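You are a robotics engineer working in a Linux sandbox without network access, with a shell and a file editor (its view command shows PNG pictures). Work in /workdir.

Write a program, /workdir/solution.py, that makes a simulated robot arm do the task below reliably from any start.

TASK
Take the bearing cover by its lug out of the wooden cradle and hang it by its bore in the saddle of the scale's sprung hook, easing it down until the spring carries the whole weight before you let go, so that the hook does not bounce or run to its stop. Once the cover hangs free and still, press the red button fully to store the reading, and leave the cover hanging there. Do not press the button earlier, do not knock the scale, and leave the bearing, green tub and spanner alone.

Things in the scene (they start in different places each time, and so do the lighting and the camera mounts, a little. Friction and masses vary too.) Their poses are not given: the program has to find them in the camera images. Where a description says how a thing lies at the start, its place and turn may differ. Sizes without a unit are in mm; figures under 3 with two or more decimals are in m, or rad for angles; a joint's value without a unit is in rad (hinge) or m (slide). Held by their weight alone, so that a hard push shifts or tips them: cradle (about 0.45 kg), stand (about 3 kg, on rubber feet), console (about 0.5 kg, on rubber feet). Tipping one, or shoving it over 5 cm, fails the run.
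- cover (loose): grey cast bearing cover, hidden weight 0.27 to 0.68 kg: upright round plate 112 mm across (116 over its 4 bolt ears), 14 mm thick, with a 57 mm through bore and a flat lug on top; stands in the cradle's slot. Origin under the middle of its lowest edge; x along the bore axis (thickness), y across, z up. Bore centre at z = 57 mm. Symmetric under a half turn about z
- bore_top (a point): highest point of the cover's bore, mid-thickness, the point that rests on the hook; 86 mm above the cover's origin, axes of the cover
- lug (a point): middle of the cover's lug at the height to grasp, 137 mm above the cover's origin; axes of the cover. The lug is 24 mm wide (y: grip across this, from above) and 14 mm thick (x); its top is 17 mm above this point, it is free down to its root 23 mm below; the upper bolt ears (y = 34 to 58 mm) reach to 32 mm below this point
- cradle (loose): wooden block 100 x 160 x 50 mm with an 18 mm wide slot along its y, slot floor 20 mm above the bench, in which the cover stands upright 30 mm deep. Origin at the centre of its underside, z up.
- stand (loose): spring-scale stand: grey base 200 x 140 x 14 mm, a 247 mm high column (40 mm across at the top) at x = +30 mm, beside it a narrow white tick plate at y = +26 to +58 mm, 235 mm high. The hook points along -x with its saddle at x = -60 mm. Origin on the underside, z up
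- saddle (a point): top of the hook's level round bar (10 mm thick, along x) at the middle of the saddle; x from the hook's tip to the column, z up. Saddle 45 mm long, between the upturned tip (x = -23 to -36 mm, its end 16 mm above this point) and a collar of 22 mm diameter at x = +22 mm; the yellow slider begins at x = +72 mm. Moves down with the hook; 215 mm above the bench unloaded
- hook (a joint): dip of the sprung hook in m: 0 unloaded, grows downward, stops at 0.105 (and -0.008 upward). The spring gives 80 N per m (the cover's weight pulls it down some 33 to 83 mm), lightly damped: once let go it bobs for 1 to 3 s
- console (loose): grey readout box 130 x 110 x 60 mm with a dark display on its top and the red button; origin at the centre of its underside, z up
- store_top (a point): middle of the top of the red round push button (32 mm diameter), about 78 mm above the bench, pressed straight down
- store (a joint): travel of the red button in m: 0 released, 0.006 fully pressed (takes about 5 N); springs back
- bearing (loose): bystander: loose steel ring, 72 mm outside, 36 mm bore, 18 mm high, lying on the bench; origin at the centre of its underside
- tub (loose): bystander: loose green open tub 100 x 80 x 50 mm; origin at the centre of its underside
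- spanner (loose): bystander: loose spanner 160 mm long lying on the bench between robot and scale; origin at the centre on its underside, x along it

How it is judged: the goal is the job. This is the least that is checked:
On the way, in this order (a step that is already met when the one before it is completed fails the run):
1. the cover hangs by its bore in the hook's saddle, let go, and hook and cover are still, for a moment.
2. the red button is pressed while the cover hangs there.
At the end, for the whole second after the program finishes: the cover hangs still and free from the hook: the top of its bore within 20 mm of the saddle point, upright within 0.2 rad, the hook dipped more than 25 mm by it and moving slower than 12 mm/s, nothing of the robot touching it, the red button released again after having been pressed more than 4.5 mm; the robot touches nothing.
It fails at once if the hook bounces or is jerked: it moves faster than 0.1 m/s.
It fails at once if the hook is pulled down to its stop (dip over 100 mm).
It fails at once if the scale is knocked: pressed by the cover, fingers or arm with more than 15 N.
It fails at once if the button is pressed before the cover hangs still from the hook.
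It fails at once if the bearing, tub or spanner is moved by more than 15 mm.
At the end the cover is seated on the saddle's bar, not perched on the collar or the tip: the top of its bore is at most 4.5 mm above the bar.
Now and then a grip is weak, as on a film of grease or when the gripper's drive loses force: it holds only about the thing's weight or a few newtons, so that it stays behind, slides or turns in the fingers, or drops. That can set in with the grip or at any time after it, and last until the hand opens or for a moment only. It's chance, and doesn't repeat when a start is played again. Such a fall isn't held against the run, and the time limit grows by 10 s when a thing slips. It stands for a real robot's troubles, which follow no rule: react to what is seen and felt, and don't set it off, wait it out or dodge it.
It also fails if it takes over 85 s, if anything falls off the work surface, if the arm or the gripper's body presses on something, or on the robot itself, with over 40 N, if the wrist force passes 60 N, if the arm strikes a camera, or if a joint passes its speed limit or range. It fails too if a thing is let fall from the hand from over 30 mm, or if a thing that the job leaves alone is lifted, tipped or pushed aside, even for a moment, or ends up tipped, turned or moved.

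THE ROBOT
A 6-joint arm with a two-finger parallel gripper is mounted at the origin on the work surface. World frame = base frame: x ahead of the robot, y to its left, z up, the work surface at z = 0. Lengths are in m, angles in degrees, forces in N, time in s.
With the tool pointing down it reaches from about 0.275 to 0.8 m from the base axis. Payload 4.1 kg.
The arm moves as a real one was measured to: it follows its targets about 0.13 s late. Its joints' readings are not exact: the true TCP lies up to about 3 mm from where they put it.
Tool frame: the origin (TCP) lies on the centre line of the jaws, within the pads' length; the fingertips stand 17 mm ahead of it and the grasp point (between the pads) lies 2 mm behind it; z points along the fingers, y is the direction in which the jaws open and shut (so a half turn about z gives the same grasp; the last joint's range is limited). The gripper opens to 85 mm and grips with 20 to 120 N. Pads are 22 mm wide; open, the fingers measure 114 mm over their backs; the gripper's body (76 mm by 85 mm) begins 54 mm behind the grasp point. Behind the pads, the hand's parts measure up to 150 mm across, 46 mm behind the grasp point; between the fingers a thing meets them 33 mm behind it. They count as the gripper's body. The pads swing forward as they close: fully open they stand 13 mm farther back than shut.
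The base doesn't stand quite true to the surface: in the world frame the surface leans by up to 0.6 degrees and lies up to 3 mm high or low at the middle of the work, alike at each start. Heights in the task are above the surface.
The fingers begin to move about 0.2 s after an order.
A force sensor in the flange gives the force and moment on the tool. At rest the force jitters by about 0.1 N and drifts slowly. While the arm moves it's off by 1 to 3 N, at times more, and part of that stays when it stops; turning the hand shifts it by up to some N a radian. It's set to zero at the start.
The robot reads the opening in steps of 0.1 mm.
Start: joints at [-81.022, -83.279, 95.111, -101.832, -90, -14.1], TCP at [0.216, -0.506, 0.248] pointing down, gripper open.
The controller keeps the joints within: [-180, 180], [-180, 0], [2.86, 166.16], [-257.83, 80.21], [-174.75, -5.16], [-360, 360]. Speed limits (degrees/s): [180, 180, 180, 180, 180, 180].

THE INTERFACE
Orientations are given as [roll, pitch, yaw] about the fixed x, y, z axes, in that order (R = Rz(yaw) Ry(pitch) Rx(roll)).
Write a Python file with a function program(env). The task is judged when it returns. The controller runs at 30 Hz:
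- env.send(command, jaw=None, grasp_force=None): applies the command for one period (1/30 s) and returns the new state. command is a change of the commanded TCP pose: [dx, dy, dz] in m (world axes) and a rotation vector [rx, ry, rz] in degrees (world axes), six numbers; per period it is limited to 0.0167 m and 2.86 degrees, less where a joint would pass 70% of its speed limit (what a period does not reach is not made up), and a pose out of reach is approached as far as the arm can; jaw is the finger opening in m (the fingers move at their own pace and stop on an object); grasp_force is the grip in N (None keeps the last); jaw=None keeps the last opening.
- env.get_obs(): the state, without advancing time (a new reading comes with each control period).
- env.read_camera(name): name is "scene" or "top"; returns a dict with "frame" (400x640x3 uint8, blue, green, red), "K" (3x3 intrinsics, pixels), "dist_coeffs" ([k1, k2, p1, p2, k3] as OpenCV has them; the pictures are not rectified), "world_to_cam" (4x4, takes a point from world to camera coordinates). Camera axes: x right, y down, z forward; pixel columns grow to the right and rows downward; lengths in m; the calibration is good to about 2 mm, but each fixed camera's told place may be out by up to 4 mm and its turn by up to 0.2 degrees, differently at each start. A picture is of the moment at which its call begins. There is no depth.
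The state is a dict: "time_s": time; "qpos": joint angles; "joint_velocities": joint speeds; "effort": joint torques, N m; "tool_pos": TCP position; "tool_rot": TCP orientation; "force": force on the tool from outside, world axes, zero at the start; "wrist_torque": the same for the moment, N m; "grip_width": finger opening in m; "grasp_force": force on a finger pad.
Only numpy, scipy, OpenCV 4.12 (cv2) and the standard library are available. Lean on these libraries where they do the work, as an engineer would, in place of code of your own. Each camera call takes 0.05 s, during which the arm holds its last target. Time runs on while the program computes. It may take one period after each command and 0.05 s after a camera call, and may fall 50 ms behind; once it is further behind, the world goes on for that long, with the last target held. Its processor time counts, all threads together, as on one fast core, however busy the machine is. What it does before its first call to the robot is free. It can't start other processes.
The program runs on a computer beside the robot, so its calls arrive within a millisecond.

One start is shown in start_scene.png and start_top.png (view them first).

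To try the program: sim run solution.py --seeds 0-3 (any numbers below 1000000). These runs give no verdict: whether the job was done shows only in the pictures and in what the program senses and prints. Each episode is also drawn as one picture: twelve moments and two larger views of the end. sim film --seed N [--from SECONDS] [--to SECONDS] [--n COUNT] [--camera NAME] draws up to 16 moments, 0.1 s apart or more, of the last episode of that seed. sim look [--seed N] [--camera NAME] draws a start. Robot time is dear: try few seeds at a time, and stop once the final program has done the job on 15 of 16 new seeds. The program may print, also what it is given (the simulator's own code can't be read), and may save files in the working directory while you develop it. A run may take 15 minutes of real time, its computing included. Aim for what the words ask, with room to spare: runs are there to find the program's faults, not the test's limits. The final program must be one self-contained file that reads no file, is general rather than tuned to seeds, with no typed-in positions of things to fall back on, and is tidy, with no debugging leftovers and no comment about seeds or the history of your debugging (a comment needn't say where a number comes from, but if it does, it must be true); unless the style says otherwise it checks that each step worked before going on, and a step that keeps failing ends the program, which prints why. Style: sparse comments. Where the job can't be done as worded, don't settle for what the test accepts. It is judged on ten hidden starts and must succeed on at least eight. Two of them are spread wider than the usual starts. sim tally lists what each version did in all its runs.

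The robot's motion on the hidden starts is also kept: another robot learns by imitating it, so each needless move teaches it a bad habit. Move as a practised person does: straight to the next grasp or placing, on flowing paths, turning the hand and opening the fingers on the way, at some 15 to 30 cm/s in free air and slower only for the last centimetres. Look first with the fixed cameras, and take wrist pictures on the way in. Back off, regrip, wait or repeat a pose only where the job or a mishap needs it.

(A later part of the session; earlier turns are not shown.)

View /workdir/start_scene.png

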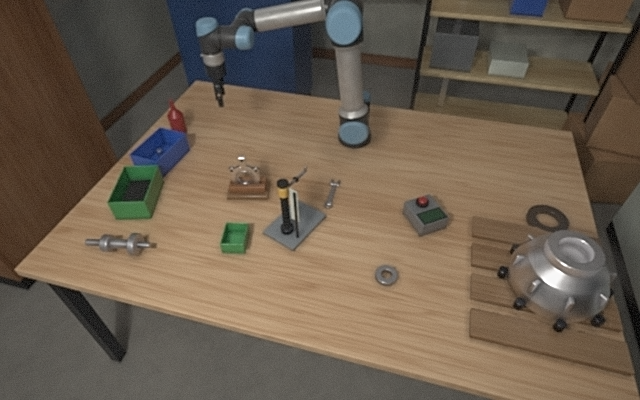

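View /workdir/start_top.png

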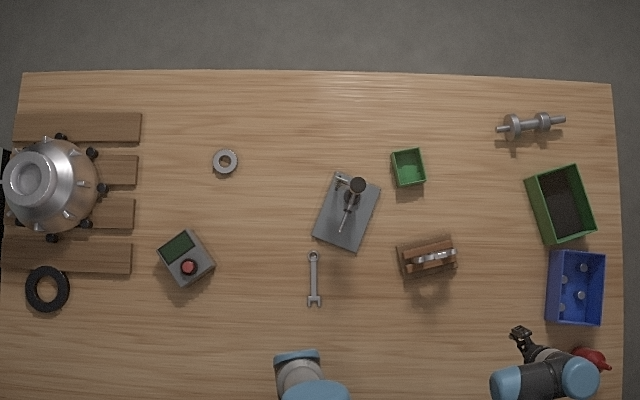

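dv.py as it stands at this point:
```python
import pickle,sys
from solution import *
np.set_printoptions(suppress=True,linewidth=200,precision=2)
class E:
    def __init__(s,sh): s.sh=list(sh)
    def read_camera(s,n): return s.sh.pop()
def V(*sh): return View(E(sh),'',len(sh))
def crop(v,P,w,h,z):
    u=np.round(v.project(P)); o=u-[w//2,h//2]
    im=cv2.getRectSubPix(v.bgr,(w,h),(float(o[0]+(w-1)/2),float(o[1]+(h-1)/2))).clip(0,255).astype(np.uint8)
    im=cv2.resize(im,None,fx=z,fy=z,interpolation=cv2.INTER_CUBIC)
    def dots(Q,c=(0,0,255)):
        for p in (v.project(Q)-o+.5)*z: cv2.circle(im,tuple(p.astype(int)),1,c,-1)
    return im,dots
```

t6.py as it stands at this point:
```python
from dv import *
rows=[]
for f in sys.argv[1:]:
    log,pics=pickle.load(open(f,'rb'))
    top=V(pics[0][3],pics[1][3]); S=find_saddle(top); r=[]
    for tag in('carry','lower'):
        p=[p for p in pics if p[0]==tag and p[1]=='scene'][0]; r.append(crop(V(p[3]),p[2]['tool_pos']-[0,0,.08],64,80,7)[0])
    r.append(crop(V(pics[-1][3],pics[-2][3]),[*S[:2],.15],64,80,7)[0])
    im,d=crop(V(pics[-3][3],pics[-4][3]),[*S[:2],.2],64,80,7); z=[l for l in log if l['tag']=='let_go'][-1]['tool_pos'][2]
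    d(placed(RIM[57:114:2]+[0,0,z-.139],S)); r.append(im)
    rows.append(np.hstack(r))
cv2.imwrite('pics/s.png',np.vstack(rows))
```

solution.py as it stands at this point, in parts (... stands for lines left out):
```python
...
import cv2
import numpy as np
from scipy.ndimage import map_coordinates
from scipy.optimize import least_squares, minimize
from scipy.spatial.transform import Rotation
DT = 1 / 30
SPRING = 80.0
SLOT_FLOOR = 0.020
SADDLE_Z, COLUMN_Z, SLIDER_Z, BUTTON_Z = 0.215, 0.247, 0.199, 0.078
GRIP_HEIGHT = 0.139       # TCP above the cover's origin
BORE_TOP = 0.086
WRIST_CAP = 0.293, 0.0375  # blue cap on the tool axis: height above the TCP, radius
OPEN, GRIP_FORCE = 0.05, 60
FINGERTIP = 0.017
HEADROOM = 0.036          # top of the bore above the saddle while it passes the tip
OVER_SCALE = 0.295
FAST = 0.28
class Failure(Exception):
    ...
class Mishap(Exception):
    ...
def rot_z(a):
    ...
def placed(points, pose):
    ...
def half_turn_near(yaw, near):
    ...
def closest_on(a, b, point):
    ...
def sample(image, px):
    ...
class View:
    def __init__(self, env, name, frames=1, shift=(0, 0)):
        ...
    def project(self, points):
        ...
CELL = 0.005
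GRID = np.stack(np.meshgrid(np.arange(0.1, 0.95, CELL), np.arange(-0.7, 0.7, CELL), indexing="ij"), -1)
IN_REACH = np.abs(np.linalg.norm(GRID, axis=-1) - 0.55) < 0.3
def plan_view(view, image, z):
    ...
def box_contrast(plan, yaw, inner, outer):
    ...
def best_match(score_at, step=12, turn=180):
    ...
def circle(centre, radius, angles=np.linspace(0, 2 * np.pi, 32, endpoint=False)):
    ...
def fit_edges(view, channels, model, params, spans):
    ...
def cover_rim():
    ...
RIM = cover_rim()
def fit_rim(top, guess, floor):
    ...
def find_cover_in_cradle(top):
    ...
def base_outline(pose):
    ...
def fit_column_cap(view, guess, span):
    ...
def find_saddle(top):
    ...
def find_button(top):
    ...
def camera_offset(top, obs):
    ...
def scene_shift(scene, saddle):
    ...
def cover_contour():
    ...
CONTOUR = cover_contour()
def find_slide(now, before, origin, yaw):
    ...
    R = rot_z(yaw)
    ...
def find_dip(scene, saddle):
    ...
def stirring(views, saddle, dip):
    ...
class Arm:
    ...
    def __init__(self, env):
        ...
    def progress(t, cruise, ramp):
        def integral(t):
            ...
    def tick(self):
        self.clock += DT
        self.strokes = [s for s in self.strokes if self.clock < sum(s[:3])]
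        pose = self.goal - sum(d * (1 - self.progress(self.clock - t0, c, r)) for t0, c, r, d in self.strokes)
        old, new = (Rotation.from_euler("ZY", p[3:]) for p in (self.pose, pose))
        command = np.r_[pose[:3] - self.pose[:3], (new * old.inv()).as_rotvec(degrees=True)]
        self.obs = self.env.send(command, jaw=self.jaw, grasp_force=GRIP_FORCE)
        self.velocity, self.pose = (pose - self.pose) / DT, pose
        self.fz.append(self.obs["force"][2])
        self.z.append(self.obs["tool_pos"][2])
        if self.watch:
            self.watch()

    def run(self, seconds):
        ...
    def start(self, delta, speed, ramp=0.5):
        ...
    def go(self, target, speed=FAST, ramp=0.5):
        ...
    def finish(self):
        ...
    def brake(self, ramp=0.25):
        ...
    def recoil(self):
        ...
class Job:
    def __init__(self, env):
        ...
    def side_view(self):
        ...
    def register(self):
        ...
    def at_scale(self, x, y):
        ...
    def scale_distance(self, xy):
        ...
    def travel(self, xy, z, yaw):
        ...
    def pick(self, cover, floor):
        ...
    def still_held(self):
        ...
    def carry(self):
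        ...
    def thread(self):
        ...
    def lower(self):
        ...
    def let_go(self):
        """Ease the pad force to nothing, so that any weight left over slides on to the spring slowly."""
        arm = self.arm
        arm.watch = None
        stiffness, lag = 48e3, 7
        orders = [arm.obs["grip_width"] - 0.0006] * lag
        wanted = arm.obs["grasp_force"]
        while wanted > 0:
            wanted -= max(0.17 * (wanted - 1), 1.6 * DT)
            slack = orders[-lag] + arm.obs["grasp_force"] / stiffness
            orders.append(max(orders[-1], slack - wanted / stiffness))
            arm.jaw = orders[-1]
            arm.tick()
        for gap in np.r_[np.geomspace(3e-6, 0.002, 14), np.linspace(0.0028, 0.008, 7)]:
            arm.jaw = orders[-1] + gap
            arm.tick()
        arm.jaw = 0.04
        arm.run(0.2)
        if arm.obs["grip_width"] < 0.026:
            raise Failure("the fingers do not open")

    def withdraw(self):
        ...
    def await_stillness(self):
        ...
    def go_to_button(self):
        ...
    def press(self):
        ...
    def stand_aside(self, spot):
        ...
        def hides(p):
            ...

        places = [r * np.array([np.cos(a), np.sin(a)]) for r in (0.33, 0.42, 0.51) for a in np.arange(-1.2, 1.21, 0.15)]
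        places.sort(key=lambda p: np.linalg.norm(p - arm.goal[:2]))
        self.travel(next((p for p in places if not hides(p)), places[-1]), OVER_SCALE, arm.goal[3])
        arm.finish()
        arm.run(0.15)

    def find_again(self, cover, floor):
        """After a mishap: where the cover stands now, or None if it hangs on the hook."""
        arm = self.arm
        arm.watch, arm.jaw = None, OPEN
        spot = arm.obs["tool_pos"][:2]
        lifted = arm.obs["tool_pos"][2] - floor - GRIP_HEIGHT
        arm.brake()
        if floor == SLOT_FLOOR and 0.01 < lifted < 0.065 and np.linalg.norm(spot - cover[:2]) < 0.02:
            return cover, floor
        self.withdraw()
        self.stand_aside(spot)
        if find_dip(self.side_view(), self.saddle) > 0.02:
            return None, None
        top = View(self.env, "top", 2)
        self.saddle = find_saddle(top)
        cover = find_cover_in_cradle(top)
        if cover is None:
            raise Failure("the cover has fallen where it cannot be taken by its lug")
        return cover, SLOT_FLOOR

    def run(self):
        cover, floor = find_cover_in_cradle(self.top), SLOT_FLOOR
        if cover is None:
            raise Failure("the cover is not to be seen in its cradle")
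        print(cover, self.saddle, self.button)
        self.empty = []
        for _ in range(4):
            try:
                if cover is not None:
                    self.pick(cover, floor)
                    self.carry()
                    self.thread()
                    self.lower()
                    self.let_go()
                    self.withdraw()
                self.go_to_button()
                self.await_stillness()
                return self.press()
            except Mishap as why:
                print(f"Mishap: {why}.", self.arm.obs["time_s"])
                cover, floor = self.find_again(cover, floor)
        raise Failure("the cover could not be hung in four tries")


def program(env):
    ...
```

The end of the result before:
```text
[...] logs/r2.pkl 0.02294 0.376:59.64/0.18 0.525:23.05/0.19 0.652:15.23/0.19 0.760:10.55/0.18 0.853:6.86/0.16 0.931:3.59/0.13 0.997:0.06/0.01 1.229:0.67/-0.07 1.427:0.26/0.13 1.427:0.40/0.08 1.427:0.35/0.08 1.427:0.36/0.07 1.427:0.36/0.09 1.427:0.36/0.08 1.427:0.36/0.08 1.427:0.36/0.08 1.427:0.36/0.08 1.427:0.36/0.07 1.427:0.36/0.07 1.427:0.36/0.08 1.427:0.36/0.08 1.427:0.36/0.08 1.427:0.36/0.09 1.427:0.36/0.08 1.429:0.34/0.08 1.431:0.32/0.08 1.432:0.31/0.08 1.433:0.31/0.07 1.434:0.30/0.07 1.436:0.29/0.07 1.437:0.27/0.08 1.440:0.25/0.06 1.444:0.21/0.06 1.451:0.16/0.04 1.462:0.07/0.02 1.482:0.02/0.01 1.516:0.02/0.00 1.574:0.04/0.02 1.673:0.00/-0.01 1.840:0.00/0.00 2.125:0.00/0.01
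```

```bash
cd /workdir; python3 - <<'E'
s=open('solution.py').read()
a=s.index('        stiffness, lag = 48e3, 7'); b=s.index('        arm.jaw = 0.04\n')
s=s[:a]+'''        stiffness, lag = 48e3, 6
        width = arm.obs["grip_width"]
        orders = [width - 0.0004] * (lag + 1)
        while arm.obs["grasp_force"] > 0.15 and orders[-1] < width + 0.0017:
            give = arm.obs["grasp_force"] / stiffness - (orders[-1] - orders[-1 - lag])
            orders.append(orders[-1] + max(0.25 * give, 5e-6))
            arm.jaw = orders[-1]
            arm.tick()
        for gap in np.r_[np.geomspace(1e-5, 0.002, 10), np.linspace(0.003, 0.008, 6)]:
            arm.jaw = orders[-1] + gap
            arm.tick()
'''+s[b:]
s=s.replace('''        old, new = (Rot''','''        pose[:3] = self.pose[:3] + (pose - self.pose)[:3] / max(np.linalg.norm((pose - self.pose)[:3]) / 0.013, 1)
        old, new = (Rot''')
open('solution.py','w').write(s)
E
cat > drop.py <<'E'
def HOOK(s,tag,jaw):
    k=int(abs(s.pics[0][3]['world_to_cam'][0,3])*1e7)%1000
    n=sum(l['tag'] in('carry','thread') for l in s.log)
    if tag in('carry','thread') and not getattr(s,'done',0):
        if n>=DROP0+k%DROPN:
            s.cnt=getattr(s,'cnt',0)+1
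            if s.cnt==1: print('DROP at',n,s.log[-1]['tool_pos'].round(3))
            if s.cnt>9: s.done=1
            return s.log[-1]['grip_width']*0+.0245
    return jaw
DROP0,DROPN=12,60
E
cat solution.py harness.py drop.py > dev.py; sim run dev.py --seeds 12-19 | grep -v offset
```

```text
seed 12: ran (29.87 s, 0.51 s of it while the program computed)
  peaks (forces smoothed over 0.04 s; joint_speed as a share of its limit): {'wrist_N': 3.72, 'joint_speed': 0.26}
  printed:
    [ 0.53043252  0.26647943 -0.50475043] [ 0.61809792 -0.04899259 -0.33081555] [ 0.58493689 -0.20614781]
    DROP at 23 [0.529 0.265 0.228]
    Mishap: the cover slipped out of the fingers. 6.475
    Mishap: the fingers did not close on the lug. 13.5333
    Mishap: the fingers did not close on the lug. 20.6083
    Mishap: the fingers did not close on the lug. 26.2
    Stopped: the cover could not be hung in four tries.
    log 15191
seed 13: ran (10.86 s, 0.23 s of it while the program computed)
  peaks (forces smoothed over 0.04 s; joint_speed as a share of its limit): {'wrist_N': 3.54, 'joint_speed': 0.43}
  printed:
    [0.38864894 0.38617091 0.61782189] [ 0.46945933 -0.08172389  0.16908133] [ 0.45121176 -0.31574001]
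    DROP at 37 [0.382 0.31  0.297]
    Mishap: the cover slipped out of the fingers. 7.2083
    Stopped: the cover has fallen where it cannot be taken by its lug.
    log 11805
seed 14: ran (20.63 s, 0.25 s of it while the program computed)
  peaks (forces smoothed over 0.04 s; joint_speed as a share of its limit): {'wrist_N': 17.25, 'joint_speed': 0.2}
  printed:
    [ 0.46144611 -0.18949886  0.0938589 ] [ 0.60318374 -0.0491995  -0.114489  ] [0.56152558 0.31534734]
    slide -5 0.25 1.96
    DROP at 57 [ 0.527 -0.042  0.304]
    Mishap: the cover slipped out of the fingers. 6.1083
    Mishap: the fingers did not close on the lug. 11.1167
    dip 0.024976841575378245 1.9981473260302596 stir 1.8307512
    bottom 0.08957571805112764
    The cover hangs on the scale and the reading is stored.
    log 13105
seed 15: ran (10.95 s, 0.22 s of it while the program computed)
  peaks (forces smoothed over 0.04 s; joint_speed as a share of its limit): {'wrist_N': 6.71, 'joint_speed': 0.26}
  printed:
    [ 0.44521645  0.25462224 -0.60484104] [ 0.52913436 -0.08535299 -0.56568931] [ 0.42838678 -0.28787239]
    DROP at 55 [0.456 0.069 0.304]
    Mishap: the cover slipped out of the fingers. 7.4083
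    Stopped: the cover has fallen where it cannot be taken by its lug.
    log 12763
seed 16: ran (21.65 s, 0.13 s of it while the program computed)
  peaks (forces smoothed over 0.04 s; joint_speed as a share of its limit): {'wrist_N': 15.05, 'joint_speed': 0.25}
  printed:
    [ 0.41524767 -0.19040066  0.2794012 ] [ 0.59352123  0.08335687 -0.24391265] [0.56369235 0.35228368]
    DROP at 16 [ 0.419 -0.187  0.189]
    Mishap: the cover slipped out of the fingers. 4.0167
    slide 22 0.241 1.79
    W 5.38 balance [0.2278 0.2293 0.2375] dip 0.04057792504236532
    dip 0.0631755122374727 5.054040978997816 stir 5.082008
    bottom 0.0894917961877223
    The cover hangs on the scale and the reading is stored.
    log 18664
seed 17: ran (10.7 s, 0.23 s of it while the program computed)
  peaks (forces smoothed over 0.04 s; joint_speed as a share of its limit): {'wrist_N': 6.98, 'joint_speed': 0.23}
  printed:
    [ 0.54970743  0.2770058  -0.07028118] [0.52656666 0.06111684 0.08401769] [ 0.46999586 -0.25205387]
    DROP at 35 [0.517 0.229 0.291]
    Mishap: the cover slipped out of the fingers. 7.0833
    Stopped: the cover has fallen where it cannot be taken by its lug.
    log 14203
seed 18: ran (9.26 s, 0.23 s of it while the program computed)
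  peaks (forces smoothed over 0.04 s; joint_speed as a share of its limit): {'wrist_N': 5.68, 'joint_speed': 0.24}
  printed:
    [ 0.61530885 -0.29903411 -0.21056441] [ 0.63428704 -0.03237802 -0.3734013 ] [0.38067819 0.24876325]
    DROP at 37 [ 0.589 -0.232  0.297]
    Mishap: the cover slipped out of the fingers. 5.5833
    Stopped: the cover has fallen where it cannot be taken by its lug.
    log 16265
seed 19: ran (8.89 s, 0.23 s of it while the program computed)
  peaks (forces smoothed over 0.04 s; joint_speed as a share of its limit): {'wrist_N': 6.08, 'joint_speed': 0.23}
  printed:
    [ 0.55398594 -0.23156723 -0.11647092] [0.55131123 0.09037658 0.38876555] [0.45527037 0.30871646]
    DROP at 30 [ 0.547 -0.211  0.268]
    Mishap: the cover slipped out of the fingers. 5.275
    Stopped: the cover has fallen where it cannot be taken by its lug.
    log 17498
seed 12 drawn, picture: /workdir/pics/film_35_12.png
seed 13 drawn, picture: /workdir/pics/film_35_13.png
seed 14 drawn, picture: /workdir/pics/film_35_14.png
seed 15 drawn, picture: /workdir/pics/film_35_15.png
seed 16 drawn, picture: /workdir/pics/film_35_16.png
seed 17 drawn, picture: /workdir/pics/film_35_17.png
seed 18 drawn, picture: /workdir/pics/film_35_18.png
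seed 19 drawn, picture: /workdir/pics/film_35_19.png
8 run
```

```bash
cd /workdir; cat > t10.py <<'E'
from dv import *
T=[]
for f in sys.argv[1:]:
    log,pics=pickle.load(open(f,'rb'))
    P=[p for p in pics if p[0] in('find_again','side_view')]
    tp=[p for p in P if p[1]=='top'][0]; i=[j for j,p in enumerate(pics) if p is tp][0]
    spot=[l for l in log if l['tag'] in('carry','thread')and l['time_s']<tp[2]['time_s']][-1]['tool_pos']
    im=crop(V(tp[3]),[*spot[:2],0],190,170,2.5)[0]; cv2.putText(im,f[5:],(3,14),0,.5,(0,255,255))
    T+=[im,crop(V(pics[i-1][3]),[*spot[:2],0.05],190,170,2.5)[0]]
while len(T)%4: T.append(T[0]*0)
cv2.imwrite('pics/s.png',np.vstack([np.hstack(T[i:i+4]) for i in range(0,len(T),4)]))
E
python3 t10.py logs/r{15191,11805,13105,12763,14203,16265,17498}.pkl; python3 plot.py logs/r18664.pkl pics/p0.png
```

View /workdir/pics/s.png

View /workdir/pics/p0.png

View /workdir/pics/film_35_14.png

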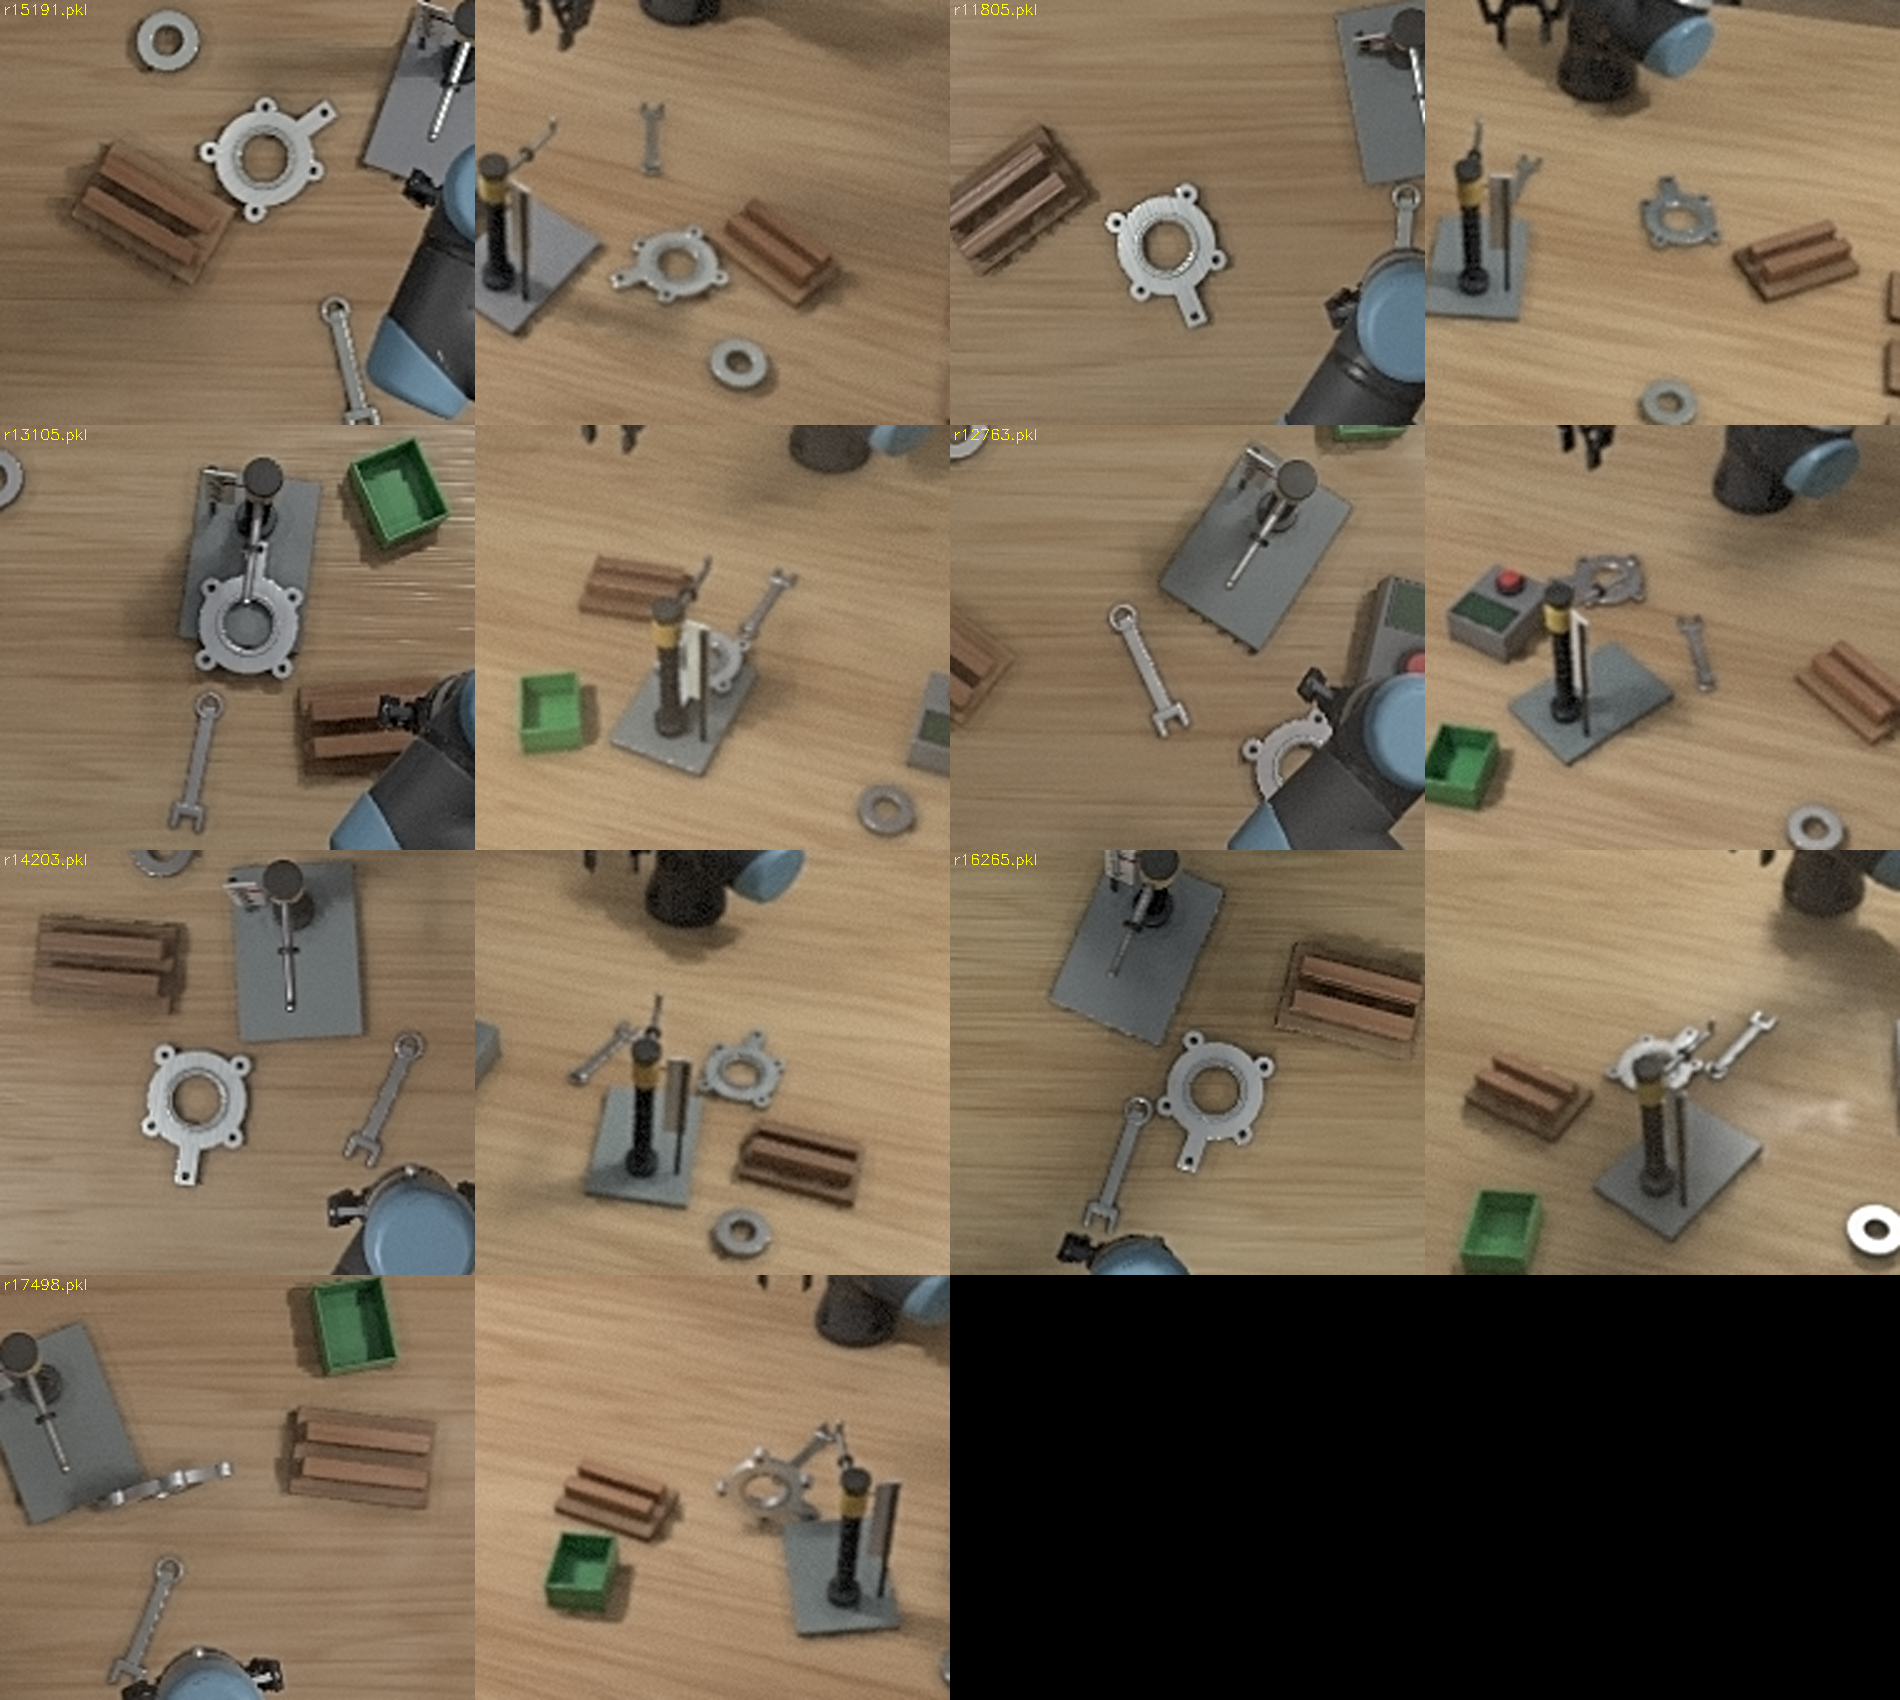

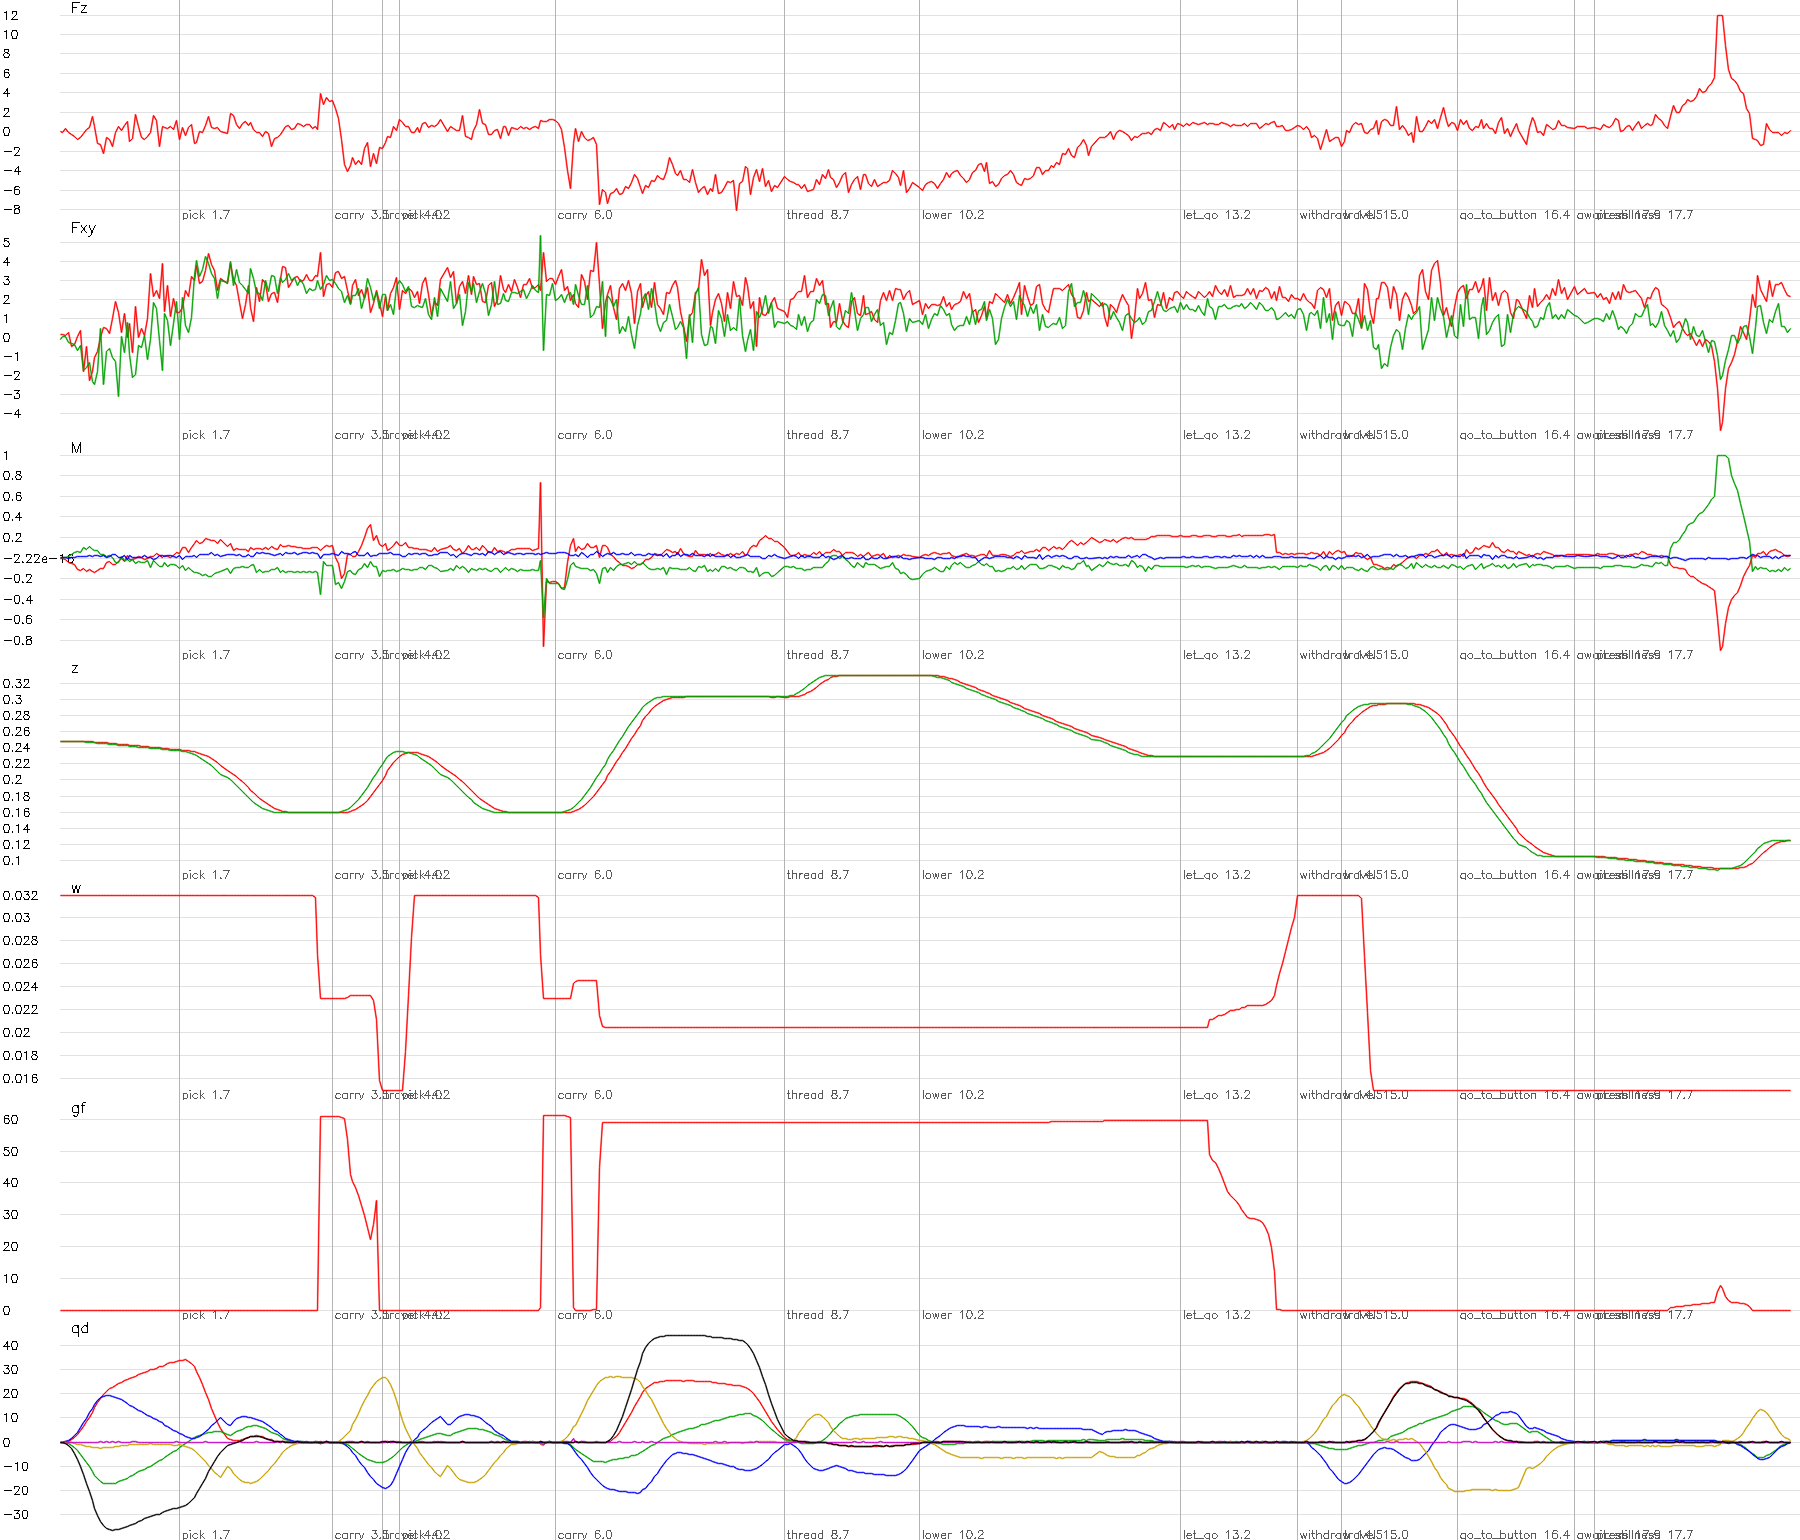

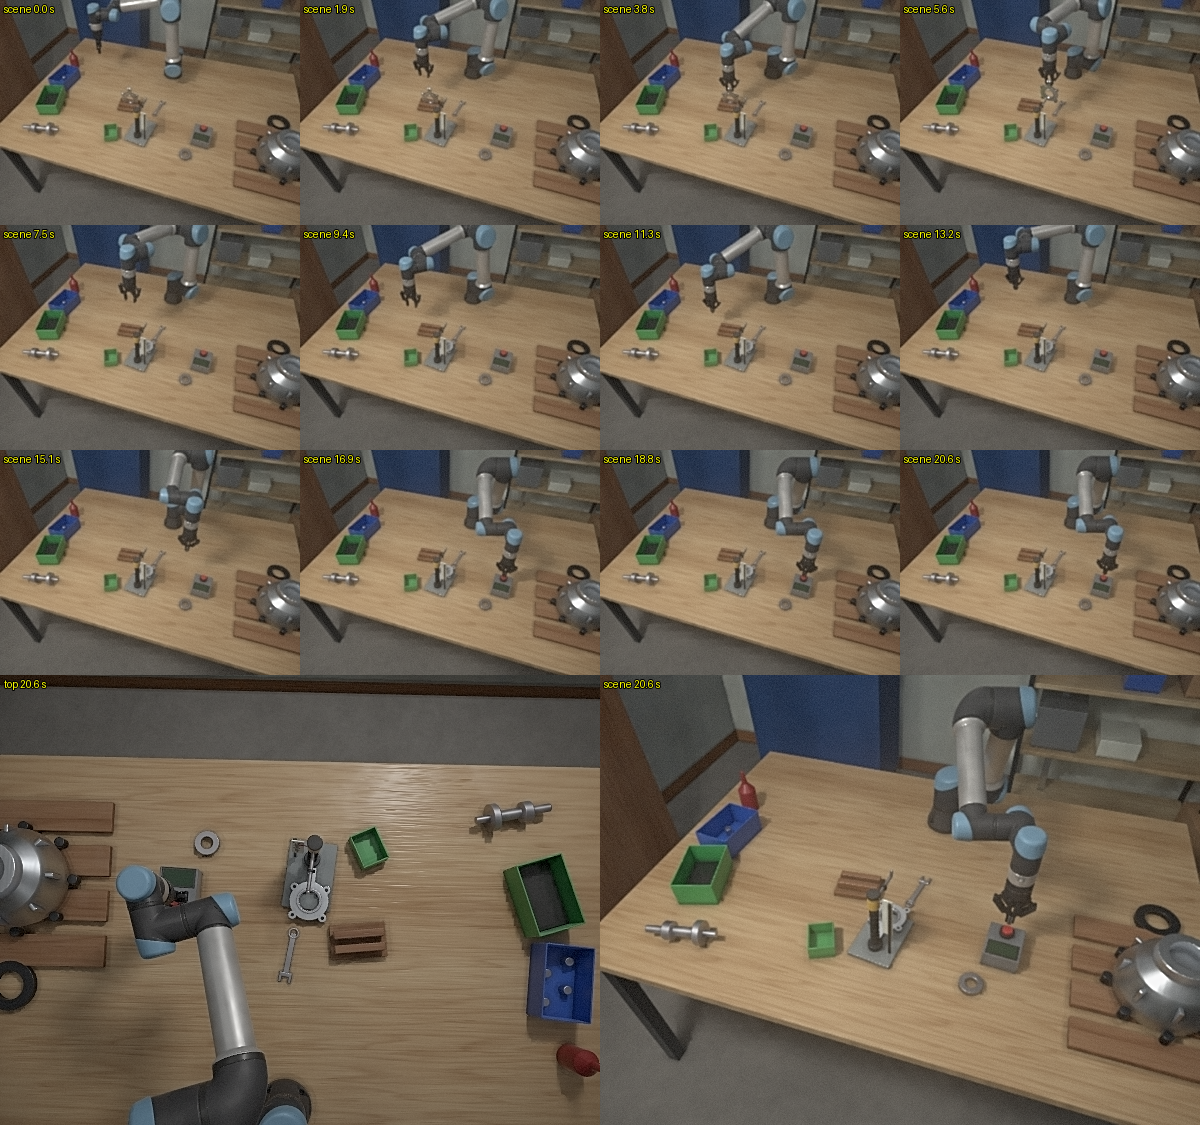

